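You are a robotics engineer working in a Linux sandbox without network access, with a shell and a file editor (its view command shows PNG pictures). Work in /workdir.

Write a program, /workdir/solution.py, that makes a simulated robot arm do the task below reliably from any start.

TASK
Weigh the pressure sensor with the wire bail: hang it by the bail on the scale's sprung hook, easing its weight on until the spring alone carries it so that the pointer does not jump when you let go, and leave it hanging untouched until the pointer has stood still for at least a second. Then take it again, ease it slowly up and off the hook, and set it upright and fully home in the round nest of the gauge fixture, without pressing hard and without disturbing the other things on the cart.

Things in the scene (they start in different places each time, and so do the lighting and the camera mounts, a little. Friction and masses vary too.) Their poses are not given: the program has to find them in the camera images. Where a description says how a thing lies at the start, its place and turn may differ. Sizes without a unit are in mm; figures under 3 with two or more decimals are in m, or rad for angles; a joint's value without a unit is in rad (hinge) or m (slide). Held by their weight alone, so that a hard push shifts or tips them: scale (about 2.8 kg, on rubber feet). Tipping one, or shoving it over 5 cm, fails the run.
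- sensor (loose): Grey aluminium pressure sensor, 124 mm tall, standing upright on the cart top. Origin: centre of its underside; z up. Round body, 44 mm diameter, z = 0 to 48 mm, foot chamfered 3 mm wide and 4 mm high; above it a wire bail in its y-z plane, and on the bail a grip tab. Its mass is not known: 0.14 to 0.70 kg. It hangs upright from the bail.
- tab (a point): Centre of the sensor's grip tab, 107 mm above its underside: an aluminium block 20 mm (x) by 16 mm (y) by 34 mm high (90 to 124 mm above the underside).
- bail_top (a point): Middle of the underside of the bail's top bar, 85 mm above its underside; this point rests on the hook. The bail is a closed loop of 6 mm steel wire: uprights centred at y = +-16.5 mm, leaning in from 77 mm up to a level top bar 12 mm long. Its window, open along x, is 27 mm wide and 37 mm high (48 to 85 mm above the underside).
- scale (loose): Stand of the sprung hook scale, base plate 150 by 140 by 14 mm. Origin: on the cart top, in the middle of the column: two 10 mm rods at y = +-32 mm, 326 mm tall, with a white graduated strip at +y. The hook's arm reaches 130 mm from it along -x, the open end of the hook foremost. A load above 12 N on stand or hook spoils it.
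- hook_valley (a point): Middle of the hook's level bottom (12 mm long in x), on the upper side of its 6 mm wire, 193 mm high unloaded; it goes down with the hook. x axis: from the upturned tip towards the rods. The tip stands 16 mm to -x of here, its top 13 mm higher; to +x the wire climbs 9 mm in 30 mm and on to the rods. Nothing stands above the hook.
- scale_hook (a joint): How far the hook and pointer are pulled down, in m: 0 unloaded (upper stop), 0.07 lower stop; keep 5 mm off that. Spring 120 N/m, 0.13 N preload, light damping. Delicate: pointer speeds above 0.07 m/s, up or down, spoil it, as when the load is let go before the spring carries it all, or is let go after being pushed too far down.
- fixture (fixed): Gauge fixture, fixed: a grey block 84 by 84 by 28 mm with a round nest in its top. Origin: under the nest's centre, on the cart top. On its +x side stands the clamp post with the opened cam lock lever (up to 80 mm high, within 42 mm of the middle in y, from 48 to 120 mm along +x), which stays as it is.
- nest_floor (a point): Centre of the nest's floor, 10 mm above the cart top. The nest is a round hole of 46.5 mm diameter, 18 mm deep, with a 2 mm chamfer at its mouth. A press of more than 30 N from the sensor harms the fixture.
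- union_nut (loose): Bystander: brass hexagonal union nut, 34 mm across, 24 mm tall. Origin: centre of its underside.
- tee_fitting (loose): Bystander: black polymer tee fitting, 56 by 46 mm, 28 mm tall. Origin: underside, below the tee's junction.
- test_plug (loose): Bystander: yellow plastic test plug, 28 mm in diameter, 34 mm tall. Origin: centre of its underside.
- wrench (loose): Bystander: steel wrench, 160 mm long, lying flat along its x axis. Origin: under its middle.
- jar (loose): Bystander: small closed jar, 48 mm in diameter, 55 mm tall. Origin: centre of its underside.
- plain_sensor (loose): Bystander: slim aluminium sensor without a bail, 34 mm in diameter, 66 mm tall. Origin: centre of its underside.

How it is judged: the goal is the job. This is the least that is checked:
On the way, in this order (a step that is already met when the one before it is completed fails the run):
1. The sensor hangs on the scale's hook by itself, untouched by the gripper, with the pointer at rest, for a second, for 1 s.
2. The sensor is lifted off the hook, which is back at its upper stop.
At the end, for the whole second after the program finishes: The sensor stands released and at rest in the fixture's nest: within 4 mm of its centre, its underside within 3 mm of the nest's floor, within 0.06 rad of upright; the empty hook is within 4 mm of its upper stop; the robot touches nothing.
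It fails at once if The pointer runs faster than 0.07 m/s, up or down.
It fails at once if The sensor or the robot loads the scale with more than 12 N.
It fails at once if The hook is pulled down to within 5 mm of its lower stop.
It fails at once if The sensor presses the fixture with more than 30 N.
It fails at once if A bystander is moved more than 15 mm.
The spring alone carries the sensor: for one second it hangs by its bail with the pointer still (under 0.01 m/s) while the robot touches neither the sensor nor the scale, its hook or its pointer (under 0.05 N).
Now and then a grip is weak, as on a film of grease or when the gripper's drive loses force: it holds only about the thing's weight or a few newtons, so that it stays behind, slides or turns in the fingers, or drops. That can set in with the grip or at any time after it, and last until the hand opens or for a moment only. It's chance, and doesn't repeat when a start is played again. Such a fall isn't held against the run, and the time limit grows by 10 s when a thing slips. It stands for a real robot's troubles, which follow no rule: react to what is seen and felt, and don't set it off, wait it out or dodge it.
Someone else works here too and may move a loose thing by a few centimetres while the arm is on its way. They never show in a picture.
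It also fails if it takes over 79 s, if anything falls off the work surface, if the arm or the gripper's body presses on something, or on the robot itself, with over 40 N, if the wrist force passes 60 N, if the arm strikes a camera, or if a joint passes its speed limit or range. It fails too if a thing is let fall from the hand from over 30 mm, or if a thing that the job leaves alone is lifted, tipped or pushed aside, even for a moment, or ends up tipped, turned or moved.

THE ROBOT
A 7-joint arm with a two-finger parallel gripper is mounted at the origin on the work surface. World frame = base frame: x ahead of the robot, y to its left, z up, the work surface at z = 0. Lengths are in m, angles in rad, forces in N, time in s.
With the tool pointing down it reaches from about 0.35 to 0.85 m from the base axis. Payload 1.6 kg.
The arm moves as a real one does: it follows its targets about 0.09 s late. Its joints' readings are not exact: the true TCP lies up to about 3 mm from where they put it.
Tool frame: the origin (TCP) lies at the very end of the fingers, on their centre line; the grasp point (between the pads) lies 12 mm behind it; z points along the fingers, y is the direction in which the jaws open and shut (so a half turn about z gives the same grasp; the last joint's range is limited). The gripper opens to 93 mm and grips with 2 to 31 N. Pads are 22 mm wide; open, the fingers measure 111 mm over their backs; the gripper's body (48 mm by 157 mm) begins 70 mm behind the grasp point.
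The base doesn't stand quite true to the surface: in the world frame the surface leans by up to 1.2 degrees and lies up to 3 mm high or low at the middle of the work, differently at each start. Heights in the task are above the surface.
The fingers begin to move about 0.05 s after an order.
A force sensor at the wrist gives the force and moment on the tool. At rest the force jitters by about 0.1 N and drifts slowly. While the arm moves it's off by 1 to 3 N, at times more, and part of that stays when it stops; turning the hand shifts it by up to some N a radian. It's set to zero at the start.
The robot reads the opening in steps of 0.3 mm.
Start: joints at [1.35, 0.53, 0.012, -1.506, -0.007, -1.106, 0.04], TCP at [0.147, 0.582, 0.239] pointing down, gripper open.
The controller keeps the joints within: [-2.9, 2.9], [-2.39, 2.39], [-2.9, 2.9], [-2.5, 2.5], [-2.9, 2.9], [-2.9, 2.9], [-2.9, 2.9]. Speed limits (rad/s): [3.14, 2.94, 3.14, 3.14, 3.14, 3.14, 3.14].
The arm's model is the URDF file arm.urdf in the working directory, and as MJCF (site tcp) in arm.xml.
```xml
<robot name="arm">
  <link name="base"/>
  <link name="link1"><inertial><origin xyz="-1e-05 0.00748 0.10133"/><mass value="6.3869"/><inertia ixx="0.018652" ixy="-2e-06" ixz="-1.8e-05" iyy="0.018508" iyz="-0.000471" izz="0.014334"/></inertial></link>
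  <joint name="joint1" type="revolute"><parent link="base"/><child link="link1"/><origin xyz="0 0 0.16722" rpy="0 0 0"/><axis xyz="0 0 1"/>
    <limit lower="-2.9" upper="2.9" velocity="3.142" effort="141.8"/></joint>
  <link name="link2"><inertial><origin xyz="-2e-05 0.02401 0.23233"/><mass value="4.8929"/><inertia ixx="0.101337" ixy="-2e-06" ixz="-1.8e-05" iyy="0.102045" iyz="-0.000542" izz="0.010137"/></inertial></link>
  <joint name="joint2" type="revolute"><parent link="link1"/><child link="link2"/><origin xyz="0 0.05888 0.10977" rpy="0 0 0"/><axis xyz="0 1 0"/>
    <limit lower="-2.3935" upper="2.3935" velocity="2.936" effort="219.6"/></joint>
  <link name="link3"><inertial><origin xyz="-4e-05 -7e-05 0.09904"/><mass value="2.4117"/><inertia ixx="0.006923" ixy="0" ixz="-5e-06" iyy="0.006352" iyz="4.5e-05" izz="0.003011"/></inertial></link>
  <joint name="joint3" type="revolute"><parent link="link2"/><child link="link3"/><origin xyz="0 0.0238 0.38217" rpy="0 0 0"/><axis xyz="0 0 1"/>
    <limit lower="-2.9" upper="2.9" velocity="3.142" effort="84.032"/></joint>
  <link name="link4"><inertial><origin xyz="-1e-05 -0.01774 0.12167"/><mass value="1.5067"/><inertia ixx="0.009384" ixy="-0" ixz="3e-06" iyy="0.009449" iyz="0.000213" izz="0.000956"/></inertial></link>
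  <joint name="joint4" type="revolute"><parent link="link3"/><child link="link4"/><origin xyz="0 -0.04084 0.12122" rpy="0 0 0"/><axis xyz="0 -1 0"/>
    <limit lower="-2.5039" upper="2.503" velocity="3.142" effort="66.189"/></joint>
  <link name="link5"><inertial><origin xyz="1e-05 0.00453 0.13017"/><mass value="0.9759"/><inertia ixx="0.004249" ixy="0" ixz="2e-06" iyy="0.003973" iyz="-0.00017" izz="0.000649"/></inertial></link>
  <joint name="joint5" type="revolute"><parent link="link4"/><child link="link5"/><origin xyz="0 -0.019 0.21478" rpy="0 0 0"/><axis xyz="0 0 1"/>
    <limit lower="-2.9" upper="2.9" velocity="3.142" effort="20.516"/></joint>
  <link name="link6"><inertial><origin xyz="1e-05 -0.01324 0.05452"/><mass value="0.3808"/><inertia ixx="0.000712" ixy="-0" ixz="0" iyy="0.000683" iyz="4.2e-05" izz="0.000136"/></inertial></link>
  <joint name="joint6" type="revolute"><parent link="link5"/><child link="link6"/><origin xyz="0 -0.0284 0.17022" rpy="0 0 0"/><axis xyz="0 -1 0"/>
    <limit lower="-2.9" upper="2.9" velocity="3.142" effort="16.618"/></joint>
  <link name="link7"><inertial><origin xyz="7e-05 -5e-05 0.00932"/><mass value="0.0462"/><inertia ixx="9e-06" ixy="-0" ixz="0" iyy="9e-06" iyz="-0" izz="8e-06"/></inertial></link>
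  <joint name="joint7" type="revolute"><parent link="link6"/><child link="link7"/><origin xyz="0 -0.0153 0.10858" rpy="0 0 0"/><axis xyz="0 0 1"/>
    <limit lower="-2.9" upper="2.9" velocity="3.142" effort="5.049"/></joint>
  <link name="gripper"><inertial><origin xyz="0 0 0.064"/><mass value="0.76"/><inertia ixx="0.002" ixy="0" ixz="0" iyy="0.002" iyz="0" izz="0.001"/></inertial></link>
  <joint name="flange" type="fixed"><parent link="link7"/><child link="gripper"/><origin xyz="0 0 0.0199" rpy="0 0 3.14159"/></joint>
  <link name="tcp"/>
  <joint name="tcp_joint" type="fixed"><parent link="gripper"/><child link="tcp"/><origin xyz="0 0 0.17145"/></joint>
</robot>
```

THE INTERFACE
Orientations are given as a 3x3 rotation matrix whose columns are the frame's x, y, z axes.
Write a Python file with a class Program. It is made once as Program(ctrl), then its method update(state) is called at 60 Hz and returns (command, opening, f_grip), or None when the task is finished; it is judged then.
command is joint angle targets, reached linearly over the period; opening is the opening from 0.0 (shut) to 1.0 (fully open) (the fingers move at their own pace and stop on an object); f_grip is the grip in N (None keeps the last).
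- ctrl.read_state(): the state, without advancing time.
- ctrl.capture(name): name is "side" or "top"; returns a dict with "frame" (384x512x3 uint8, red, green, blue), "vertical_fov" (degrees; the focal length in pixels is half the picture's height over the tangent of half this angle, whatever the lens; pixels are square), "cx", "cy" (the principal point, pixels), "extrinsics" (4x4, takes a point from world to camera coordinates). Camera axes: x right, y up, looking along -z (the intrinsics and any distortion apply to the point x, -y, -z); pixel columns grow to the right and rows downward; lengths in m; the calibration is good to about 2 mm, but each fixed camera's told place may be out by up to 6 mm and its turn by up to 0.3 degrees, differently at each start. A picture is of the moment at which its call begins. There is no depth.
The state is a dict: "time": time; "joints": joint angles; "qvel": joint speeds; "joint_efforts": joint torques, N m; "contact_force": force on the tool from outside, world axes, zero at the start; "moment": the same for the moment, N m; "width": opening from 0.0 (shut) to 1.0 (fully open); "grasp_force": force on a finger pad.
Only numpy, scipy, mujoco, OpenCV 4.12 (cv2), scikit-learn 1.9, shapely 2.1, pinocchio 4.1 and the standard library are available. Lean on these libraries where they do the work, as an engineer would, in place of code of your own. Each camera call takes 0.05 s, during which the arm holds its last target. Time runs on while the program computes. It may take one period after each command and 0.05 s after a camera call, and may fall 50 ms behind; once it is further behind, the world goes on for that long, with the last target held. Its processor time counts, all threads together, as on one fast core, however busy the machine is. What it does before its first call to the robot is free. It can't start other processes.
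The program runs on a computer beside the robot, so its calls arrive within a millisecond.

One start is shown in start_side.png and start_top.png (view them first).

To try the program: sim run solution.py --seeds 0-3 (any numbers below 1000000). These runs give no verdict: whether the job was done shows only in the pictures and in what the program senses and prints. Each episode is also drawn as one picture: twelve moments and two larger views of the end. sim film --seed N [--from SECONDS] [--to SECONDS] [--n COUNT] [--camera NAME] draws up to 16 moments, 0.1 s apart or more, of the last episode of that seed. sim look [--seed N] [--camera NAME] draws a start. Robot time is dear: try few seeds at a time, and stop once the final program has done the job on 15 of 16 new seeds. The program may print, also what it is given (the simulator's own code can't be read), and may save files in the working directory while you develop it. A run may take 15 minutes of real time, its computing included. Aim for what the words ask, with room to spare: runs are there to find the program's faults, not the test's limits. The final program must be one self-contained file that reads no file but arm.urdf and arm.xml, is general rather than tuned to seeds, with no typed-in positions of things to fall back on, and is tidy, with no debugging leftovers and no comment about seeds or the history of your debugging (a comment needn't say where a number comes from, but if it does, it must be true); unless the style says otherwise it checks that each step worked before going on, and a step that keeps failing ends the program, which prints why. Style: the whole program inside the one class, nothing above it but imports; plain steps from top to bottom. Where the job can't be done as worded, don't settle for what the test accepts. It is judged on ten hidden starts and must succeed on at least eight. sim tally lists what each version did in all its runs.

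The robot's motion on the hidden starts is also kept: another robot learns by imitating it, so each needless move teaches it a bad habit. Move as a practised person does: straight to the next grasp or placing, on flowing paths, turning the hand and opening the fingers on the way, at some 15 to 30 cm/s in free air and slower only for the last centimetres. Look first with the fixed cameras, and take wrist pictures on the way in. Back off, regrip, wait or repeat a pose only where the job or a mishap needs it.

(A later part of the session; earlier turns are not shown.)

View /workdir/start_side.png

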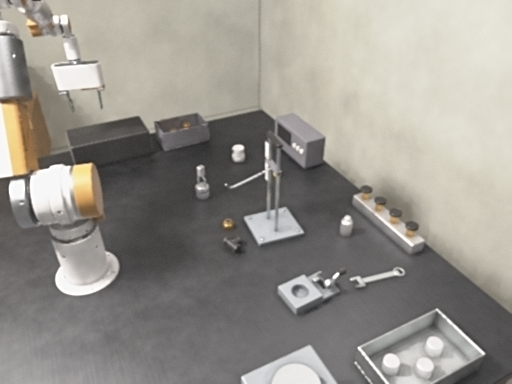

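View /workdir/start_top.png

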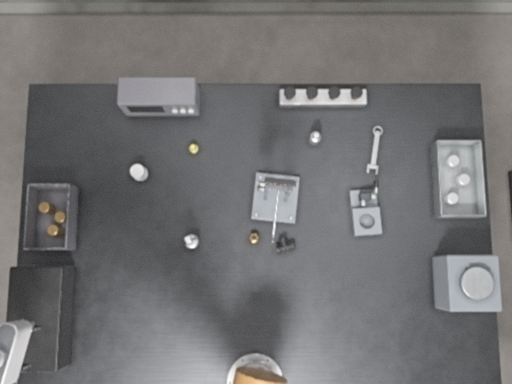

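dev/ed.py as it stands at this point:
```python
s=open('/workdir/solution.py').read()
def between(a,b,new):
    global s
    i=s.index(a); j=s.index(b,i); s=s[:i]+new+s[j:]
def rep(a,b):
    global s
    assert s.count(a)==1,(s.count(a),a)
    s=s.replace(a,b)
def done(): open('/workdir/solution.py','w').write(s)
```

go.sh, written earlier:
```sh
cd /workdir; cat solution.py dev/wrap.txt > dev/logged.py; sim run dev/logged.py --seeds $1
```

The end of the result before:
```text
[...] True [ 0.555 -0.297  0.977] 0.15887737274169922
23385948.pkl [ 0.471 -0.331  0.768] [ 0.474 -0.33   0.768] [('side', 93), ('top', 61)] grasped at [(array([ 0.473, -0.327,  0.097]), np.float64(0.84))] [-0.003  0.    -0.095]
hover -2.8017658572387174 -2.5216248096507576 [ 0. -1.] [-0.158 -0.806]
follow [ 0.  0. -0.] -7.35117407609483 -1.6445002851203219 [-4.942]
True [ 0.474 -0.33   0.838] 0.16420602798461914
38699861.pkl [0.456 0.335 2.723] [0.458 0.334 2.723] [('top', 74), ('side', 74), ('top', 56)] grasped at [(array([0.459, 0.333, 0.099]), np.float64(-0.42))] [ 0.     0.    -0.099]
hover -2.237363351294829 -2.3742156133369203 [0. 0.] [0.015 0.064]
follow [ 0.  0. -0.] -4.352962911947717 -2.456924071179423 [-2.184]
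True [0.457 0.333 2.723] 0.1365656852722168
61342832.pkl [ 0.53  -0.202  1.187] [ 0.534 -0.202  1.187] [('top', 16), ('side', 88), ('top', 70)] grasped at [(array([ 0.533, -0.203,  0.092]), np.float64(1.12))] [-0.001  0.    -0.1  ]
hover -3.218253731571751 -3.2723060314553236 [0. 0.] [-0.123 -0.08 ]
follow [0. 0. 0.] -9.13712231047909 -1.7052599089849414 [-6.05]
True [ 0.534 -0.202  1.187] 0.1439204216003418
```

```bash
cd /workdir; sed -n 1,330p solution.py
```

```bash
cd /workdir; sed -n 330,600p solution.py; wc solution.py
```

```text
from itertools import product

import cv2
import mujoco
import numpy as np
from scipy.optimize import least_squares


class Program:
    """Weighs the bail sensor on the sprung hook, then seats it in the gauge fixture.

    run() lists the steps. They are generators that yield once per control period.
    """

    DT = 1 / 60
    STROKE = 0.093                              # the gripper's full opening
    FIRM, LIGHT = 28.0, 2.0                     # grip forces
    SPRING, PRELOAD = 120.0, 0.13
    VALLEY = np.array([-0.130, 0.0, 0.193])     # in the scale's frame
    ALONG_HOOK = 0.004                          # the bail rests this far past it, so the tab clears the tip
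    BAIL_TOP = 0.085                            # this and the next: above the sensor's underside
    FINGERTIPS = 0.097
    NEST_FLOOR, NEST_RIM = 0.010, 0.028

    # Kinds of model line: a top face's edge, the hand's silhouette, a bright wire.
    EDGE, OUTLINE, WIRE = 0, 1, 2
    # The scene estimate: each camera's turn and shift, the cart top's height and slopes, and the x, y
    # and yaw of each thing ("former" is where the sensor stood before). SPREAD is how far each may be off.
    SLOT = dict(top=slice(0, 6), side=slice(6, 12), cart=slice(12, 15), scale=slice(15, 18),
                fixture=slice(18, 21), sensor=slice(21, 24), former=slice(24, 27))
    SPREAD = np.array([0.003, 0.003, 0.003, 0.0035, 0.0035, 0.006] * 2 + [0.002, 0.01, 0.01] + [0.1, 0.1, 1.0] * 4)

    class Failure(Exception):
        """The job cannot go on."""

    class Mishap(Exception):
        """The sensor is not where it should be: find it and take it again."""

    def __init__(self, ctrl):
        self.ctrl = ctrl
        self.model = mujoco.MjModel.from_xml_path("arm.xml")
        self.data = mujoco.MjData(self.model)

        self.plate = self.rectangle(-0.07, 0.08, 0.07, 0.014, 0.013)
        wire = self.polyline([[-0.122, 0, 0.192], [-0.094, 0, 0.2], [-0.02, 0, 0.224]], 0.004, self.WIRE)
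        self.lines = dict(scale=np.vstack([self.rectangle(-0.07, 0.08, 0.07, 0.014, 0.008), wire]),
                          fixture=np.vstack([self.rectangle(-0.0428, 0.0428, 0.0428, self.NEST_RIM, 0.007),
                                             self.circle(0.0236, self.NEST_RIM, 16, False)]))
        rounding = self.ring(0.021, 0) @ self.turn(np.pi / 24).T
        self.hand_body = np.vstack([rounding + np.sign(rounding) * [0.0025, 0.0566, 0] - [0, 0, 0.09],
                                    rounding + np.sign(rounding) * [0.0042, 0.058, 0] - [0, 0, 0.172]])
        self.outline = np.array([(u, z) for u in np.linspace(-0.027, 0.027, 19) for z in np.arange(-0.018, 0.136, 0.003)
                                 if z < 0.09 or abs(u) < 0.017])

        self.scene = np.zeros(len(self.SPREAD))
        self.sightings, self.glances = [], []
        self.velocity = np.zeros(3)
        self.forces, self.moments = [], []      # the wrist's readings in every period so far
        self.holding = self.on_hook = self.weighed = False
        self.opening, self.grip = self.STROKE, self.FIRM
        self.steps = self.run()

    def update(self, state):
        self.state = state
        self.forces.append(state["contact_force"])
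        self.moments.append(state["moment"])
        try:
            next(self.steps)
        except StopIteration:
            return None
        except self.Failure as why:
            print("Stopped:", why)
            return None
        return self.joints, self.opening / self.STROKE, self.grip

    # ------------------------------------------------------------------ the job

    def run(self):
        self.joints = np.array(self.state["joints"])
        self.tcp, rot = self.forward(self.joints)
        self.attitude = np.array([np.arctan2(rot[1, 0], rot[0, 0]), rot[0, 2], rot[1, 2]])
        self.survey()
        for _ in range(5):
            try:
                if not self.on_hook:
                    yield from self.pick_up()
                    if not self.weighed:
                        yield from self.thread_on_hook()
                        yield from self.ease_on()
                if self.on_hook:
                    yield from self.leave_hanging()
                    yield from self.ease_off()
                yield from self.seat_in_nest()
                print("Done: the sensor was weighed and stands in the nest.")
                return
            except self.Mishap as what:
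                print(f"Mishap at {self.state['time']:.1f} s: {what}")
                yield from self.recover()
        raise self.Failure("five mishaps in one job")

    def survey(self):
        """Find the scale, the fixture and the sensor before the arm moves."""
        pics = [self.picture("top", 2), self.picture("side", 2)]
        for thing, outline in (("scale", self.plate), ("fixture", self.lines["fixture"])):
            fits = self.search(pics[0], outline, np.radians(np.arange(-44, 45, 4)))
            if not fits or fits[0][0] < 0.5:
                raise self.Failure(f"the {thing} is not to be seen")
            self.scene[self.SLOT[thing]] = fits[0][1:]
        self.sight(pics[:1], ["scale", "fixture"], [2])
        self.sight(pics[1:], ["scale", "fixture"], [9])
        self.sightings = []
        self.sight(pics, ["scale", "fixture"], [1.5, 1])
        self.backdrop = pics[1]
        if not self.find_sensor(pics):
            raise self.Failure("the sensor is not to be seen")

    def pick_up(self):
        """Come down over the sensor, look once more, grip the tab by its narrow way."""
        self.opening = 0.05
        above = self.place("sensor", [0, 0, 0.148])
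        way = [np.r_[p[:2], max(self.tcp[2], 0.24)] for p in self.around_scale(above, 0.09)]
        back = ([self.tcp] + way)[-1][:2] - above[:2]
        way.append(np.r_[above[:2] + back * min(1, 0.035 / np.linalg.norm(back)), np.clip(self.tcp[2], above[2], 0.215)])
        start = len(self.forces)
        yield from self.travel(way + [above], [0.28] * len(way) + [0.18], self.grasp_yaw(), glance=True)
        pics = yield from self.look()
        if not (self.sensor_unmoved(pics[1]) or self.follow_sensor(pics[1], above)):
            raise self.Mishap("the sensor is no longer under the hand")
        way = [self.place("sensor", [0, 0, height]) for height in (0.138, self.FINGERTIPS)]
        yield from self.travel(way, 0.10, self.grasp_yaw(), guard=6)
        self.zero = np.mean(self.forces[start:], axis=0)[2]
        self.offset = np.array([0, 0, -self.FINGERTIPS])
        yield from self.close()

    def thread_on_hook(self):
        """Lift the sensor, carry it to the hook and pass its bail over the tip."""
        start = len(self.forces) + 30
        ready = self.at_hook(-0.06, 0.023)
        way = [self.tcp + 0.095 * self.up()] + [np.r_[p[:2], ready[2]] for p in self.around_scale(ready, 0.05)]
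        yield from self.travel(way + [ready], [0.16] + [0.22] * len(way), self.hook_yaw(), turn_from=1)
        pics = yield from self.look()
        self.check_scale(pics)
        self.check_hold(pics[1])
        self.weight = self.zero - np.mean(self.forces[start:], axis=0)[2]
        if not 1.0 < self.weight < 7.4:
            raise self.Failure(f"the hand carries {self.weight:.1f} N, which is not the sensor's weight")
        way = [self.at_hook(-0.04, 0.023), self.at_hook(self.ALONG_HOOK, 0.023), self.at_hook(self.ALONG_HOOK, 0.005)]
        yield from self.travel(way, [0.09, 0.07, 0.04], self.hook_yaw(), guard=3, onward=0.022)
        self.level = np.median(self.moments[-45:], axis=0)

    def ease_on(self):
        """Lower the sensor to the height at which the hand carries none of its weight, and let go.

        Once the bail is on the hook, every force reading tells that height through the spring's rate.
        """
        marks, speed, settled = [], -self.velocity[2], 0
        lowest = self.at_hook(0, -0.063)[2]
        for _ in range(600):
            on_spring = self.weight - self.load(6)
            if marks or on_spring > 0.55:
                marks.append(self.height() - self.load(1) / self.SPRING)
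            steer = self.give_way(on_spring)
            if np.linalg.norm(steer) > 0.002:
                marks = marks[-8:]
            to_go = self.tcp[2] - np.mean(marks[-90:]) if marks else 1.0
            speed += np.clip(np.clip(4 * to_go, -0.01, 0.022) - speed, -0.002, 0.002)
            settled = settled + 1 if abs(to_go) < 0.0003 and len(marks) > 30 else 0
            if settled > 5 or self.tcp[2] < lowest:
                break
            yield from self.step((steer - speed * self.up()) * self.DT)
        if settled <= 5:
            raise self.Failure("the spring does not take the sensor's weight")
        yield from self.fade_grip()

    def leave_hanging(self):
        """Wait with open fingers until the side camera shows that the pointer has stood still."""
        self.opening = 0.04
        yield from self.wait(0.15)
        if self.weighed:
            return
        pic = self.picture("side")
        arm = self.polyline([[-0.1, 0, 0.198], [-0.005, 0, 0.228]], 0.003, self.WIRE)[:, :3]
        arm = self.place("scale", arm) - self.sag() * self.up()
        strip = self.project(pic, arm + np.linspace(-0.008, 0.008, 9)[:, None, None] * self.up())
        rate = np.sqrt(self.SPRING / (self.weight / 9.81 + 0.02))
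        times, views = [], []
        start = still_since = self.state["time"]
        while self.state["time"] < still_since + 1.7:
            times.append(self.state["time"])
            views.append(self.sample(self.picture("side"), strip))
            if len(views) >= 9 and rate * self.bobbing(times[-9:], views[-9:], 0.002, rate) > 0.006:
                still_since = times[-5]
            if times[-1] > start + 10:
                raise self.Failure("the pointer does not come to rest")
            yield
        self.weighed = True
        print(f"The sensor weighs about {self.weight / 9.81:.2f} kg.")

    def ease_off(self):
        """Take the tab again and raise the sensor until the hook is at its stop and the bail above its tip."""
        yield from self.close()
        start, speed = self.tcp[2], 0.0
        while self.tcp[2] < start + self.sag() + 0.004:
            expected = min(self.weight, (self.height() - start - 0.002) * self.SPRING)
            if self.load(6) < expected - 0.7:
                raise self.Mishap("the sensor stays on the hook and slides in the fingers")
            speed = min(speed + 0.002, 0.025)
            yield from self.step((self.give_way(self.weight - self.load(6)) + speed * self.up()) * self.DT)
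        if self.load(12) < 0.5 * self.weight:
            raise self.Mishap("the sensor did not come off the hook")

    def seat_in_nest(self):
        """Carry the sensor to the fixture, feel it into the nest, let go and withdraw."""
        above = self.at_nest(self.NEST_RIM + 0.015)
        if self.on_hook:
            clear = self.tcp + 0.019 * self.up()
            way, speeds = [clear, clear - 0.055 * self.pose("scale")[0][:, 0]], [0.05, 0.09]
        else:
            way, speeds = [np.r_[self.tcp[:2], self.at_nest(0.11)[2]]], [0.16]
        way += [np.r_[p[:2], way[-1][2]] for p in self.around_scale(above, 0.05, way[-1])]
        way += [self.at_nest(0.10), above]
        yield from self.travel(way, speeds + [0.22] * (len(way) - len(speeds) - 1) + [0.14])
        pics = yield from self.look()
        self.check_hold(pics[1])
        yield from self.travel([self.at_nest(self.NEST_RIM + 0.002)], 0.04, onward=0.012, blend=0.3)
        yield from self.feel_home()
        self.holding, self.opening = False, 0.045
        yield from self.wait(0.25)
        yield from self.travel([self.tcp + 0.06 * self.up()], 0.15)
        pics = yield from self.look()
        self.check_nest(pics[1])

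    def feel_home(self):
        """Lower the sensor until the nest's floor carries it, yielding to the chamfers on the way."""
        self.level = np.median(self.moments[-30:], axis=0)
        free = np.mean(self.forces[-30:], axis=0)[2]
        floor, blocked = self.at_nest(self.NEST_FLOOR)[2], 0.0
        for _ in range(720):
            push = np.mean(self.forces[-2:], axis=0)[2] - free
            to_go = self.height() - floor
            if push > max(2.5, 0.7 * self.weight) and to_go < 0.006:
                self.seat_err = to_go
                return
            side = self.side_force(0.28)
            velocity = side * min(0.003, 0.008 / (np.linalg.norm(side) + 1e-9)) * (np.linalg.norm(side) > 0.3)
            velocity -= np.interp(to_go, [0.004, 0.007, 0.011, 0.014], [0.007, 0.022, 0.022, 0.011]) * np.clip(1 - push / 5, -0.5, 1) * self.up()
            blocked = blocked + self.DT if (push > 2.5 or blocked > 0.6) and to_go > 0.012 else 0.0
            if blocked > 0.6:
                # Standing on the rim: circle outwards until the chamfers catch.
                angle = 7 * np.sqrt(blocked - 0.6)
                velocity += 0.012 * np.array([np.cos(angle), np.sin(angle), 0])
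            yield from self.step(velocity * self.DT)
        raise self.Failure("the sensor does not go into the nest")

    def recover(self):
        """After a mishap, get the open hand ready to take the sensor again from where it now is."""
        lost_at = self.tcp
        if self.on_hook:
            if self.holding:
                yield from self.ease_on()
            self.opening = 0.04
            yield from self.wait(0.25)
            self.offset[2] = -self.FINGERTIPS
            yield from self.travel([np.r_[self.tcp[:2], self.at_hook(0, -self.sag())[2]]], 0.06)
            return
        self.holding, self.opening = False, 0.05
        stop = self.tcp + 0.225 * self.velocity
        yield from self.travel([np.r_[stop[:2], max(stop[2], 0.15)]], 0.15)
        yield from self.wait(0.3)
        if self.follow_sensor(self.picture("side"), lost_at):
            return
        inward = -self.tcp * [1, 1, 0] / np.linalg.norm(self.tcp[:2])
        aside = np.cross([0, 0, 1], inward) * -np.sign(self.tcp[1] - self.pose("scale")[1][1])
        yield from self.travel([np.r_[(self.tcp + 0.06 * inward + 0.15 * aside)[:2], 0.25]], 0.25)
        if not self.find_sensor((yield from self.look())):
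            raise self.Failure("the sensor does not stand upright anywhere on the cart")

    # ------------------------------------------------------------------ where the hand goes

    def level_frame(self):
        return self.lean(*self.scene[self.SLOT["cart"]][1:])

    def up(self):
        return self.level_frame()[:, 2]

    def held(self, yaw):
        """From the fingertips to the underside of the sensor in the hand."""
        return self.level_frame() @ self.turn(yaw) @ self.offset

    def hook_yaw(self):
        return self.scene[self.SLOT["scale"]][2]

    def at_hook(self, along, above):
        """Hand position that puts the bail's top this far along and above the unloaded hook's valley."""
        return self.place("scale", self.VALLEY + [along, 0, above - self.BAIL_TOP]) - self.held(self.hook_yaw())

    def at_nest(self, height):
        return self.place("fixture", [0, 0, height]) - self.held(self.attitude[0])

    def grasp_yaw(self):
        """Of the equal grasps half a turn apart, the one that needs least turning, there and on to the hook."""
        x, y, yaw = self.scene[self.SLOT["sensor"]]
        options = [a for a in yaw + np.pi * np.arange(-3, 4) if abs(a - np.arctan2(y, x)) < 2.5]
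        return min(options, key=lambda a: abs(a - self.attitude[0]) + abs(a - self.hook_yaw()))

    def around_scale(self, goal, margin, start=None):
        """A point in front of the hook's tip, if the straight way would pass too close to it."""
        rot, origin = self.pose("scale")
        a, b = ((self.tcp if start is None else start) - origin) @ rot, (goal - origin) @ rot
        front = self.VALLEY[0] - 0.016 - margin
        crosses = a[1] * b[1] < 0 and min(abs(a[1]), abs(b[1])) > 0.03
        if crosses and a[0] + (b[0] - a[0]) * a[1] / (a[1] - b[1]) > front:
            return [self.place("scale", [front, 0, 0])]
        return []

    def sag(self):
        """How far the sensor's weight pulls the hook down."""
        return (self.weight - self.PRELOAD) / self.SPRING

    # ------------------------------------------------------------------ arm and fingers

    def forward(self, joints):
        self.data.qpos[:] = joints
        mujoco.mj_kinematics(self.model, self.data)
        mujoco.mj_comPos(self.model, self.data)
        return self.data.site("tcp").xpos.copy(), self.data.site("tcp").xmat.reshape(3, 3).copy()

    def command(self, tcp, attitude):
        """One period with the hand at `tcp`, pointing down; `attitude` is its yaw and two slopes."""
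        target = self.lean(*attitude[1:]) @ self.turn(attitude[0]) @ np.diag([1, -1, -1])
```

```text
        target = self.lean(*attitude[1:]) @ self.turn(attitude[0]) @ np.diag([1, -1, -1])
        joints, jacobian, used = self.joints.copy(), np.zeros((6, 7)), [0, 1, 3, 4, 5, 6]
        for _ in range(3):
            position, rot = self.forward(joints)
            mujoco.mj_jacSite(self.model, self.data, jacobian[:3], jacobian[3:], self.model.site("tcp").id)
            error = np.r_[tcp - position, cv2.Rodrigues(target @ rot.T)[0].ravel()]
            joints[used] += np.linalg.solve(jacobian[:, used], error)
        if np.any(np.abs(joints) > self.model.jnt_range[:, 1] - 0.02) or np.abs(joints - self.joints).max() > 2.6 * self.DT:
            raise self.Failure("the way leads out of the arm's reach")
        self.velocity = (tcp - self.tcp) / self.DT
        self.joints, self.tcp, self.attitude = joints, tcp, attitude
        yield
        if self.holding:
            along, across, above = (self.tcp - self.at_hook(0, 0)) @ self.pose("scale")[0]
            self.on_hook = -0.016 < along < 0.02 and abs(across) < 0.012 and -0.07 < above < 0.04
        if self.holding and self.width() < 0.011:
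            self.holding = False
            raise self.Mishap("the sensor slipped out of the fingers")

    def step(self, shift):
        yield from self.command(self.tcp + shift, self.attitude)

    def wait(self, seconds):
        for _ in range(round(seconds / self.DT)):
            yield from self.step(0.0)

    def travel(self, points, speeds, yaw=None, turn_from=0, guard=20, onward=0.0, glance=False, blend=0.45):
        """Flow from the present motion through the points, corners rounded, turning to `yaw` on the way.

        The turn starts with leg `turn_from`. A change of force above `guard` is a collision. The move
        hands over to the next step at the speed `onward`. With `glance`, a top picture is kept for
        look() if the hand turns out of that camera's sight.
        """
        run_on = self.velocity * blend / 2
        points = np.vstack([self.tcp - run_on, self.tcp + run_on] + list(points))
        attitude = np.r_[self.attitude[0] if yaw is None else yaw, self.scene[self.SLOT["cart"]][1:]]
        spans = np.linalg.norm(np.diff(points[1:], axis=0), axis=1) / speeds + 1e-6
        spans[turn_from:] *= max(1, abs(attitude[0] - self.attitude[0]) / 1.4 / spans[turn_from:].sum())
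        knots = np.r_[-blend, 0, np.cumsum(spans)]
        window = np.hanning(round(blend / self.DT) + 1)
        times = np.arange(2 - len(window), knots[-1] / self.DT + len(window) - 2) * self.DT
        columns = [np.interp(times, knots, column) for column in points.T]
        columns += [np.interp(times, knots[[turn_from + 1, -1]], ends) for ends in zip(self.attitude, attitude)]
        path = np.transpose([np.convolve(column, window / window.sum(), "valid") for column in columns])
        before = np.mean(self.forces[-10:], axis=0)
        for k, row in enumerate(path):
            showed = self.hand_shows()
            yield from self.command(row[:3], row[3:])
            if glance and showed and not self.hand_shows():
                self.glances.append(self.picture("top"))
            if np.linalg.norm(np.mean(self.forces[-3:], axis=0) - before) > guard:
                raise self.Failure("the hand ran into something")
            if k > len(path) - len(window) / 2 and np.linalg.norm(self.velocity) < onward:
                break

    def hand_shows(self):
        """Whether an end of the gripper's body sticks out from under the forearm."""
        return abs(np.sin(self.attitude[0] - np.arctan2(self.tcp[1], self.tcp[0]))) < 0.77

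    def width(self):
        return self.state["width"] * self.STROKE

    def height(self):
        return self.forward(self.state["joints"])[0][2]

    def load(self, periods):
        """The weight the hand has carried over the last periods."""
        return self.zero - np.mean(self.forces[-periods:], axis=0)[2]

    def side_force(self, lever):
        """The level force on a point `lever` below the wrist; the moment shows it better than the force does."""
        moment = np.mean(self.moments[-3:], axis=0) - self.level
        return np.array([-moment[1], moment[0], 0]) / lever

    def give_way(self, on_spring):
        """The level velocity that lets the bail find the bottom of the hook."""
        side = self.side_force(0.185)
        size = np.linalg.norm(side) + 1e-9
        on_slope = np.clip((size - 0.15) / max(on_spring, 0.5) / 0.3 - 1, 0, 1)
        return side / size * (0.0008 * max(0, size - 0.15) + 0.005 * on_slope)

    def close(self):
        """Close on the tab, the last millimetres slowly and lightly so as not to knock it, then grip."""
        self.grip = 4.0
        while self.opening > 0.014:
            self.opening -= (0.1 if self.opening > 0.028 else 0.03) * self.DT
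            yield
        for self.grip in np.linspace(4.0, self.FIRM, 10):
            self.opening = max(0.0, self.opening - 0.002)
            yield
        yield from self.wait(0.05)
        if not 0.014 < self.width() < 0.0185:
            raise self.Mishap(f"the fingers closed to {self.width() * 1000:.1f} mm, not on the tab's narrow way")
        self.holding = True

    def fade_grip(self):
        """Let the pads' force die away, so that what load is left passes to the spring slowly."""
        self.holding = False
        for self.grip in np.geomspace(self.FIRM, self.LIGHT, 15):
            yield
        yield from self.wait(0.05)
        self.opening = self.width() - 0.00025
        for _ in range(90):
            if self.state["grasp_force"] < 0.02:
                break
            self.opening += 0.00022 * min(self.state["grasp_force"] + 0.02, self.LIGHT) * self.DT
            yield
        for _ in range(12):
            self.opening += 0.005 * self.DT
            yield

    # ------------------------------------------------------------------ looking

    def look(self):
        """Take both pictures and align the cameras with the hand where it is now."""
        yield from self.wait(0.05)
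        pics = [self.picture("top"), self.picture("side")]
        older = [s for s in self.sightings if s["thing"] is None]
        for s in older:
            s["weight"] = s["weight"] * 0.5
        if not older:
            self.sight((self.glances or pics[:1]) + pics[1:], [None], [5])
            self.forget(None)
        self.sight(pics + self.glances, [None], [2, 1])
        self.glances = []
        return pics

    def find_sensor(self, pics):
        """Pick the round thing that both cameras show as the sensor rather than as a plain can."""
        spots = [fit[1:3] for fit in self.search(pics[0], self.circle(0.022, 0.045, 24, True), [0.0])[:8]]
        scores = [sum(self.likeness(pic, spot) for pic in pics) for spot in spots]
        self.score = max(scores, default=0)
        if max(scores, default=0) < 2.0:
            return False
        self.measure_sensor(pics, spots[np.argmax(scores)], 2.5)
        self.adjust()
        return True

    def follow_sensor(self, pic, near):
        """Find the sensor near a place in the side picture alone, by its shape and by how it last looked."""
        seen = [s for s in self.sightings if s["thing"] == "sensor"][-1]
        was, spot = self.pose("sensor")[1], self.on_cart(*near[:2])
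        before = self.sample(seen["pic"], self.project(seen["pic"], self.screen(seen["pic"], was))[None])

        def unlike(spots):
            now = self.sample(pic, self.project(pic, spots[:, None] + self.screen(pic, spot) - spot))
            now, then = now - now.mean(axis=1, keepdims=True), (before - before.mean()).ravel()
            return np.log(1 - np.maximum(now @ then, 0) ** 2 / (np.sum(now ** 2, axis=1) * (then @ then) + 1))

        spots = spot + np.insert(self.grid(0.048, 0.003), 2, 0, axis=1) @ self.level_frame().T
        shifts = self.project(pic, spots + 0.06 * self.up()) - self.project(pic, spot + 0.06 * self.up())
        misfit = self.match(pic, self.turned(spot, 6), shifts).min(axis=0) + unlike(spots)
        spot = spots[misfit.argmin()]
        far = np.linalg.norm(spots - spot, axis=1) > 0.012
        print("follow", spot - was, misfit.min(), misfit[far].min(), unlike(spot[None]))
        if misfit.min() > -1.6 or misfit[far].min() < misfit.min() + 0.3:
            return False
        spots = spot + np.insert(self.grid(0.004, 0.0005), 2, 0, axis=1) @ self.level_frame().T
        spot = spots[unlike(spots).argmin()]
        miss = seen["pixels"] - self.project(seen["pic"], self.place("sensor", seen["points"]))
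        self.measure_sensor([pic], spot[:2], 1.0)
        self.sightings[-1]["pixels"] = self.project(pic, self.place("sensor", seen["points"])) + miss
        return True

    def screen(self, pic, origin):
        """Points on an upright plane through a standing sensor, facing the camera and covering its outline."""
        across = np.cross(self.up(), self.eye(pic) - origin)
        return origin + self.outline @ np.array([across / np.linalg.norm(across), self.up()])

    def turned(self, origin, count):
        return [(self.level_frame() @ self.turn(np.pi * k / count), origin) for k in range(count)]

    def likeness(self, pic, spot):
        """How much a spot looks like the standing sensor and unlike a plain can."""
        poses, shifts = self.turned(self.on_cart(*spot), 6), self.grid(2.5, 0.5)
        rival = min(self.match(pic, poses[:1], shifts, self.can_faces(*can)).min()
                    for can in ((0.024, 0.055), (0.017, 0.055), (0.022, 0.045)))
        return rival - 1.4 * self.match(pic, poses, shifts).min()

    def measure_sensor(self, pics, spot, reach):
        """Sight the standing sensor and fix its yaw, given a spot that is good to `reach` pixels."""
        self.forget("former")
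        self.sightings = [dict(s, thing="former") if s["thing"] == "sensor" else s for s in self.sightings]
        self.scene[self.SLOT["former"]] = self.scene[self.SLOT["sensor"]]
        shifts = self.grid(reach, 0.25)
        misfits = [self.match(pic, self.turned(self.on_cart(*spot), 45), shifts) for pic in pics]
        best = sum(misfit.min(axis=1) for misfit in misfits).argmin()
        self.scene[self.SLOT["sensor"]] = *spot, np.pi * best / 45
        points = np.array([[0, 0, 0.07]] * 2)
        for pic, misfit in zip(pics, misfits):
            pixels = self.project(pic, self.place("sensor", points)) + shifts[misfit[best].argmin()]
            self.sightings.append(dict(pic=pic, thing="sensor", points=points, pixels=pixels, normals=np.eye(2),
                                       weight=1.0, misfit=misfit[best].min()))

    def sensor_unmoved(self, pic):
        seen = [s for s in self.sightings if s["thing"] == "sensor"][-1]
        shifts = self.grid(3, 0.5)
        misfit = self.match(pic, [self.pose("sensor")], shifts)[0]
        now = self.project(pic, self.place("sensor", seen["points"][0])) + shifts[misfit.argmin()]
        print("hover", misfit.min(), seen["misfit"], shifts[misfit.argmin()], now - seen["pixels"][0])
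        return np.linalg.norm(now - seen["pixels"][0]) < 1.0 and misfit.min() < 0.65 * seen["misfit"]

    def check_scale(self, pics):
        """Sight the scale afresh if it has been moved."""
        traces = [self.trace(pic, "scale", self.lines["scale"], 16) for pic in pics]
        print("scale", [s and (len(s["pixels"]), s["shift"]) for s in traces])
        if traces[1] and np.abs(traces[1]["shift"]).max() <= 1:
            return
        self.forget("scale")
        if not self.sight(pics, ["scale"], [16, 3, 1.5, 1]):
            raise self.Failure("the scale is no longer to be seen")

    def check_hold(self, pic):
        """Measure how the sensor sits in the fingers: it can only be off along the pads."""
        tcp, rot = self.forward(pic["joints"])
        rot = rot @ np.diag([1, -1, -1])
        origin = tcp + rot @ self.offset
        slides = np.array(list(product(np.arange(-0.008, 0.0081, 0.0005), [0], np.arange(-0.024, 0.0061, 0.001))))
        middle = origin + 0.04 * rot[:, 2]
        shifts = self.project(pic, middle + slides @ rot.T) - self.project(pic, middle)
        misfit = self.match(pic, [(rot, origin)], shifts, backdrop=self.backdrop)[0]
        slide = slides[misfit.argmin()]
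        print("hold", misfit.min(), slide * 1000)
        if misfit.min() < -1.0:
            self.offset = self.offset + slide

    def check_nest(self, pic):
        rot, origin = self.pose("fixture")
        shifts = self.grid(4, 0.5)
        misfit = self.match(pic, [(self.turn(self.attitude[0]), origin + self.NEST_FLOOR * rot[:, 2])], shifts, backdrop=self.backdrop)[0]
        print("nest", misfit.min(), shifts[misfit.argmin()])

    @staticmethod
    def bobbing(times, views, spacing, rate):
        """Amplitude at the spring's own rate of the up and down motion in views whose rows are `spacing` apart."""
        mean = np.mean(views, axis=0)
        slope = np.gradient(mean, spacing, axis=0)
        basis = np.c_[slope.ravel(), mean.ravel(), np.ones(mean.size)]
        heights = np.linalg.lstsq(basis, (views - mean).reshape(len(views), -1).T, rcond=None)[0][0]
        phase = rate * np.array(times)
        wave = np.linalg.lstsq(np.c_[np.cos(phase), np.sin(phase), np.ones(len(phase))], heights, rcond=None)[0]
        return np.hypot(*wave[:2])

    # ------------------------------------------------------------------ the scene estimate

    def pose(self, thing, x=None):
        """Rotation and origin of a thing that stands on the leaning cart top."""
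        x = self.scene if x is None else x
        px, py, yaw = x[self.SLOT[thing]]
        return self.lean(*x[self.SLOT["cart"]][1:]) @ self.turn(yaw), self.on_cart(px, py, x)

    def on_cart(self, px, py, x=None):
        height, slope_x, slope_y = (self.scene if x is None else x)[self.SLOT["cart"]]
        return np.array([px, py, height + slope_x * (px - 0.55) + slope_y * py])

    def place(self, thing, points, x=None):
        """World position of points given in a thing's frame."""
        if thing is None:
            return points
        rot, origin = self.pose(thing, x)
        return np.asarray(points) @ rot.T + origin

    def camera(self, pic, x=None):
        """World-to-camera rotation and shift, with the estimated mounting error taken out."""
        error = (self.scene if x is None else x)[self.SLOT[pic["name"]]]
        rot = cv2.Rodrigues(error[:3])[0]
        return rot @ pic["extrinsics"][:3, :3], rot @ pic["extrinsics"][:3, 3] + error[3:]

    def eye(self, pic):
        rot, shift = self.camera(pic)
        return -rot.T @ shift
  839  5095 44890 solution.py
```

```bash
cd /workdir/dev; python - <<'E'
from ed import *
rep('''        """The sensor is not where it should be: find it and take it again."""
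''','''        """The sensor is not where it should be: find it and take it again."""

    class Slip(Mishap):
        """The fingers did not hold the sensor."""
''')
rep("        self.holding = self.on_hook","        self.unloaded = []                      # its vertical readings with the fingers open\n        self.holding = self.on_hook")
rep('''        self.moments.append(state["moment"])
''','''        self.moments.append(state["moment"])
        if self.width() > 0.03:
            self.unloaded.append(state["contact_force"][2])
''')
rep("yield from self.recover()","yield from self.recover(what)")
between("    def pick_up","    def thread_on_hook",'''    def pick_up(self):
        """Come down over the sensor, look once more, and grip the tab across its narrow way."""
        self.opening = 0.055
        above = self.at_sensor(self.HOVER)
        way = self.around_scale(self.tcp, above, 0.09, max(self.tcp[2], 0.24))
        back = ([self.tcp] + way)[-1][:2] - above[:2]
        if np.linalg.norm(back) > 0.05:
            way.append(np.r_[above[:2] + 0.035 * back / np.linalg.norm(back), above[2] + 0.075])
        yield from self.travel(way + [above], [0.28] * len(way) + [0.17], self.grasp_yaw(), glance=True)
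        self.follow_sensor((yield from self.look())[1])
        way = [self.at_sensor(self.HOVER - 0.005), self.at_sensor(self.FINGERTIPS)]
        yield from self.travel(way, 0.09, self.grasp_yaw(), guard=6)
        self.zero = np.mean(self.unloaded)
        self.offset = np.array([0, 0, -self.FINGERTIPS])
        yield from self.close()

''')
rep("    NEST_FLOOR, NEST_RIM","    HOVER = 0.139\n    NEST_FLOOR, NEST_RIM")
rep("# this and the next: above","# this and the next two: above")
rep("[np.r_[p[:2], ready[2]] for p in self.around_scale(ready, 0.05)]","self.around_scale(self.tcp, ready, 0.05, ready[2])")
rep('''        yield from self.close()
        start, speed = self.tcp[2], 0.0
''','''        shift = self.held() - self.level_frame() @ [0, 0, -self.FINGERTIPS]
        if np.linalg.norm(shift) > 0.005:
            yield from self.travel([self.tcp + shift], 0.05)
            self.offset = np.array([0, 0, -self.FINGERTIPS])
        yield from self.close()
        start, speed = self.tcp[2], 0.0
''')
rep('''                raise self.Mishap("the sensor stays on the hook and slides in the fingers")''','''                raise self.Slip("the sensor stays on the hook and slides in the fingers")''')
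rep('''raise self.Mishap("the sensor did not come off the hook")''','''raise self.Slip("the sensor did not come off the hook")''')
rep('''raise self.Mishap("the sensor slipped out of the fingers")''','''raise self.Slip("the sensor slipped out of the fingers")''')
rep('''        way += [np.r_[p[:2], way[-1][2]] for p in self.around_scale(above, 0.05, way[-1])]
        way += [self.at_nest(0.10), above]
        yield from self.travel(way, speeds + [0.22] * (len(way) - len(speeds) - 1) + [0.14])
        pics = yield from self.look()
        self.check_hold(pics[1])
''','''        way += self.around_scale(way[-1], above, 0.05, way[-1][2]) + [self.at_nest(0.10), above]
        speeds += [0.22] * (len(way) - len(speeds) - 1) + [0.14]
        yield from self.travel(way, speeds, self.hook_yaw(), turn_from=1)
        self.check_hold((yield from self.look())[1])
''')
rep('''        yield from self.travel([self.tcp + 0.06 * self.up()], 0.15)
        pics = yield from self.look()
        self.check_nest(pics[1])
''','''        yield from self.travel([self.tcp + 0.06 * self.up()], 0.15)
        if not self.in_nest():
            raise self.Mishap("the sensor is not home in the nest")
''')
between("        for _ in range(720):","    # ------------------------------------------------------------------ where",'''        for _ in range(720):
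            push = np.mean(self.forces[-2:], axis=0)[2] - free
            to_go = self.height() - floor
            side = self.side_force(0.28)
            size = np.linalg.norm(side)
            if to_go < 0.009 and push > max(2.5, 0.7 * self.weight, 2 * size) or to_go < -0.009:
                self.seat_err = to_go
                return
            speed = np.interp(to_go, [0.004, 0.007, 0.011, 0.014], [0.007, 0.022, 0.022, 0.011])
            velocity = -speed * np.clip(1 - push / 5, -0.5, 1) * self.up()
            if size > 0.3:
                velocity += side * min(0.003, 0.008 / size)
            blocked = blocked + self.DT if (push > 2.5 or blocked > 0.6) and to_go > 0.012 else 0.0
            if blocked > 0.6:
                # Standing on the rim: circle outwards until the chamfers catch.
                angle = 7 * np.sqrt(blocked - 0.6)
                velocity += 0.012 * np.array([np.cos(angle), np.sin(angle), 0])
            yield from self.step(velocity * self.DT)
        raise self.Failure("the sensor does not go into the nest")

    def recover(self, mishap):
        """Get the open hand ready to take the sensor again from where it now is."""
        if self.on_hook:
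            if self.holding:
                yield from self.ease_on()
            self.opening = 0.04
            yield from self.wait(0.25)
            self.offset[2] = -self.FINGERTIPS
            yield from self.travel([np.r_[self.tcp[:2], self.at_hook(0, -self.sag())[2]]], 0.06)
            return
        self.holding, self.opening = False, 0.055
        if isinstance(mishap, self.Slip) and np.linalg.norm((self.tcp - self.at_sensor(0))[:2]) < 0.01:
            return
        yield from self.stand_back()
        if not self.find_sensor((yield from self.look())):
            raise self.Failure("the sensor does not stand upright anywhere on the cart")

    def stand_back(self):
        """Rise and swing to the left, so that both cameras see the place under the hand."""
        if not self.velocity.any():
            yield from self.wait(0.2)
        bearing = np.arctan2(self.tcp[1], self.tcp[0]) + 0.5
        way = [np.r_[self.tcp[:2] + 0.25 * self.velocity[:2], 0.25], self.turn(bearing) @ [0.38, 0, 0.25]]
        way[1:1] = self.around_scale(way[0], way[1], 0.09, 0.25)
        yield from self.travel(way, 0.25, np.clip(self.attitude[0], bearing - 2, bearing + 2))

''')
between("    def held(","    def hook_yaw",'''    def held(self):
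        """From the fingertips to the underside of the held sensor, with the hand turned as for the hook."""
        return self.level_frame() @ self.turn(self.hook_yaw()) @ self.offset

    def at_sensor(self, height):
        return self.place("sensor", [0, 0, self.footing + height])

''')
rep("self.held(self.hook_yaw())","self.held()"); rep("self.held(self.attitude[0])","self.held()")
rep("def around_scale(self, goal, margin, start=None):","def around_scale(self, start, goal, margin, height):")
rep("((self.tcp if start is None else start) - origin)","(start - origin)")
rep('''return [self.place("scale", [front, 0, 0])]''','''return [np.r_[self.place("scale", [front, 0, 0])[:2], height]]''')
between("    def find_sensor","    def check_scale",'''    def find_sensor(self, pics):
        """Pick the round thing that both cameras show as the sensor rather than as a plain can."""
        spots = [fit[1:3] for fit in self.search(pics[0], self.circle(0.022, 0.045, 24, True), [0.0])[:8]]
        spots = [self.on_cart(*spot) for spot in spots]
        scores = [sum(self.likeness(pic, spot) for pic in pics) for spot in spots]
        self.score = max(scores, default=0)
        if max(scores, default=0) < 2.0:
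            return False
        self.measure_sensor(pics, spots[np.argmax(scores)], 2.5)
        self.adjust()
        return True

    def likeness(self, pic, spot):
        """How much a spot looks like the standing sensor and unlike a plain can."""
        poses, shifts = self.turned(spot, 6), self.grid(2.5, 0.5)
        rival = min(self.match(pic, poses[:1], shifts, self.can_faces(*can)).min()
                    for can in ((0.024, 0.055), (0.017, 0.055), (0.022, 0.045)))
        return rival - 1.4 * self.match(pic, poses, shifts).min()

    def measure_sensor(self, pics, spot, reach):
        """Sight the standing sensor and fix its yaw, given a spot that is good to `reach` pixels."""
        self.forget("former")
        self.sightings = [dict(s, thing="former") if s["thing"] == "sensor" else s for s in self.sightings]
        self.scene[self.SLOT["former"]] = self.scene[self.SLOT["sensor"]]
        shifts = self.grid(reach, 0.25)
        misfits = [self.match(pic, self.turned(spot, 45), shifts) for pic in pics]
        best = sum(misfit.min(axis=1) for misfit in misfits).argmin()
        self.scene[self.SLOT["sensor"]] = *spot[:2], np.pi * best / 45
        self.footing = spot[2] - self.on_cart(*spot[:2])[2]
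        points = np.array([[0, 0, self.footing + 0.07]] * 2)
        for pic, misfit in zip(pics, misfits):
            pixels = self.project(pic, self.place("sensor", points)) + shifts[misfit[best].argmin()]
            self.sightings.append(dict(pic=pic, thing="sensor", points=points, pixels=pixels, normals=np.eye(2),
                                       weight=1.0))

    def follow_sensor(self, pic):
        """Check in the side picture that the sensor is where it was; if not, find it by its shape and looks."""
        seen = [s for s in self.sightings if s["thing"] == "sensor"][-1]
        was = self.at_sensor(0)
        across = np.cross(self.up(), self.eye(pic) - was)
        screen = self.sensor_screen @ np.array([across / np.linalg.norm(across), self.up()])
        then = self.sample(seen["pic"], self.project(pic, was + screen)[None])[0]
        then -= then.mean()

        def around(spot, reach, step):
            spots = spot + self.grid(reach, step) @ self.level_frame()[:, :2].T
            now = self.sample(pic, self.project(pic, spots[:, None] + screen))
            now -= now.mean(axis=1, keepdims=True)
            return spots, np.log(1 - np.maximum(now @ then, 0) ** 2 / (np.sum(now ** 2, axis=1) * (then @ then) + 1))

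        spots, misfit = around(was, 0.004, 0.001)
        print("hover", misfit.min(), spots[misfit.argmin()] - was)
        if misfit.min() < -1.2 and np.linalg.norm(spots[misfit.argmin()] - was) < 0.0025:
            return
        spots, misfit = around(was, 0.051, 0.003)
        shifts = self.project(pic, spots + 0.06 * self.up()) - self.project(pic, was + 0.06 * self.up())
        misfit += self.match(pic, self.turned(was, 6), shifts).min(axis=0)
        spot = spots[misfit.argmin()]
        elsewhere = misfit[np.linalg.norm(spots - spot, axis=1) > 0.012].min()
        print("follow", spot - was, misfit.min(), elsewhere)
        if misfit.min() > min(-1.8, elsewhere - 0.3):
            raise self.Mishap("the sensor is no longer under the hand")
        spots, misfit = around(spot, 0.004, 0.0005)
        miss = seen["pixels"] - self.project(pic, self.place("sensor", seen["points"]))
        self.measure_sensor([pic], spots[misfit.argmin()], 1.0)
        self.sightings[-1]["pixels"] = self.project(pic, self.place("sensor", seen["points"])) + miss

    def turned(self, origin, count):
        """Upright poses at one spot, spread over half a turn."""
        return [(self.level_frame() @ self.turn(np.pi * k / count), origin) for k in range(count)]

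''')
rep("self.outline = np.array([(u, z) for u in np.linspace(-0.027, 0.027, 19) for z in np.arange(-0.018, 0.136, 0.003)\n                                 if z < 0.09 or abs(u) < 0.017])",
"cells = product(np.linspace(-0.027, 0.027, 19), np.arange(-0.018, 0.124, 0.003))\n        self.sensor_screen = np.array([(u, z) for u, z in cells if z < 0.09 or abs(u) < 0.017])")
between("    def check_nest","    @staticmethod\n    def bobbing",'''    def in_nest(self):
        """Whether the side camera shows the sensor standing on the nest's floor."""
        pic, floor = self.picture("side"), self.place("fixture", [0, 0, self.NEST_FLOOR])
        shifts = self.grid(6, 0.5)
        misfit = self.match(pic, self.turned(floor, 6), shifts, backdrop=self.backdrop).min(axis=0)
        print("nest", misfit.min(), shifts[misfit.argmin()])
        return misfit.min() < -0.9 and np.linalg.norm(shifts[misfit.argmin()]) < 2

''')
done()
s=open('wrap.txt').read()
s=s.replace("        if r is not None:\n","""        if r is not None and INJ:
            ph=s.phase()
            if ph==INJ[0] and not hasattr(s,'t0'): s.t0=st['time']
            if hasattr(s,'t0') and INJ[1]<st['time']-s.t0<INJ[1]+INJ[2]: r=(r[0],INJ[3]/93,2.0)
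        if r is not None:
""")
s=s.replace("Base = Program\n","Base = Program\nINJ = eval(open('/workdir/dev/inj').read())\n")
open('wrap.txt','w').write(s)
E
echo "('thread_on_hook/travel',1.5,0.2,16.6)" > inj; sh go.sh 8-10
```

```text
seed 8: ran (43.8 s, 4.22 s of it while the program computed)
  peaks (forces smoothed over 0.04 s; joint_speed as a share of its limit): {'wrist_N': 6.2, 'joint_speed': 0.27}; upsets: ['sensor was moved 16 mm at 3.0 s']
  printed:
    hover -1.2020645 [ 0.004  0.004 -0.   ]
    follow [ 0.009  0.012 -0.   ] -5.5515466 -2.6252527
    Mishap at 7.7 s: the sensor slipped out of the fingers
    hover -2.5581539 [0. 0. 0.]
    Mishap at 14.7 s: the fingers closed to 1.4 mm, not on the tab's narrow way
    hover -2.8077888 [0. 0. 0.]
    Mishap at 22.7 s: the fingers closed to 1.4 mm, not on the tab's narrow way
    hover -2.7734952 [0. 0. 0.]
    Mishap at 30.6 s: the fingers closed to 1.4 mm, not on the tab's narrow way
    hover -2.677854 [0. 0. 0.]
    Mishap at 38.7 s: the fingers closed to 1.4 mm, not on the tab's narrow way
    Stopped: five mishaps in one job
    25727420.pkl t=41.6 {'zero': -0.0489, 'score': 2.1848, 'offset': [0.0, 0.0, -0.097]}
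    [ 0.738  0.253  1.623  2.922  0.074  7.766 -3.158 -0.085  0.928  1.428 -0.461  3.516 -1.655  4.254 -3.3  ] [ 0.666  0.07   0.235  0.384 -0.268 -0.178  0.684 -0.199  2.513  0.684 -0.198  2.513]
seed 9: ran (38.33 s, 1.92 s of it while the program computed)
  peaks (forces smoothed over 0.04 s; joint_speed as a share of its limit): {'wrist_N': 9.52, 'joint_speed': 0.41}; upsets: ['sensor was moved 22 mm at 2.4 s']
  printed:
    hover -0.346002 [-0.004 -0.004  0.   ]
    follow [-0.021 -0.012  0.   ] -4.138337 -2.0573423
    Mishap at 7.2 s: the sensor slipped out of the fingers
    hover -1.6920491 [0. 0. 0.]
    Mishap at 13.4 s: the sensor slipped out of the fingers
    hover -1.4492193 [-0.001 -0.001  0.   ]
    scale [(59, array([0., 3.])), (88, array([0., 0.]))]
    hold -2.274151872533709 [-1.  0.  0.]
    hang rel [ 4.003  0.267 -1.101]
    The sensor weighs about 0.68 kg.
    hold -2.4360562488023048 [1. 0. 1.]
    seat rel [0.047 0.034 3.254] bob [1.1 1.  0.8 0.9 0.7 0.4]
    nest -1.9691555644426715 [0. 0.]
    Done: the sensor was weighed and stands in the nest.
    61079071.pkl t=36.9 {'zero': -0.207, 'weight': 6.6427, 'seat_err': 0.004, 'score': 3.4487, 'offset': [0.0, 0.0, -0.096]}
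    [  2.9     1.192  -0.23   -2.888   3.552   1.695   0.317   4.315   2.206  -2.052   1.429  -1.897  -1.702 -11.295  -7.307] [ 0.667 -0.108  0.122  0.444 -0.319 -0.309  0.401  0.235  2.932  0.371  0.391  2.443]
seed 10: ran (11.83 s, 1.13 s of it while the program computed)
  peaks (forces smoothed over 0.04 s; joint_speed as a share of its limit): {'wrist_N': 3.65, 'joint_speed': 0.36}
  printed:
    hover -3.7409809 [0. 0. 0.]
    Mishap at 8.7 s: the sensor slipped out of the fingers
    Stopped: the sensor does not stand upright anywhere on the cart
    90608347.pkl t=10.1 {'zero': -0.0445, 'score': 1.8652, 'offset': [0.0, 0.0, -0.097]}
    [  0.672   1.294   0.489  -0.302  -0.736   0.119   2.643   2.901  -0.382  -1.32    3.983   0.956   0.007 -12.179   8.14 ] [ 0.648  0.034  0.269  0.441  0.246 -0.121  0.452 -0.22   0.908  0.     0.     0.   ]
seed 8 drawn, picture: /workdir/pics/film_41_8.png
seed 9 drawn, picture: /workdir/pics/film_41_9.png
seed 10 drawn, picture: /workdir/pics/film_41_10.png
3 run
```

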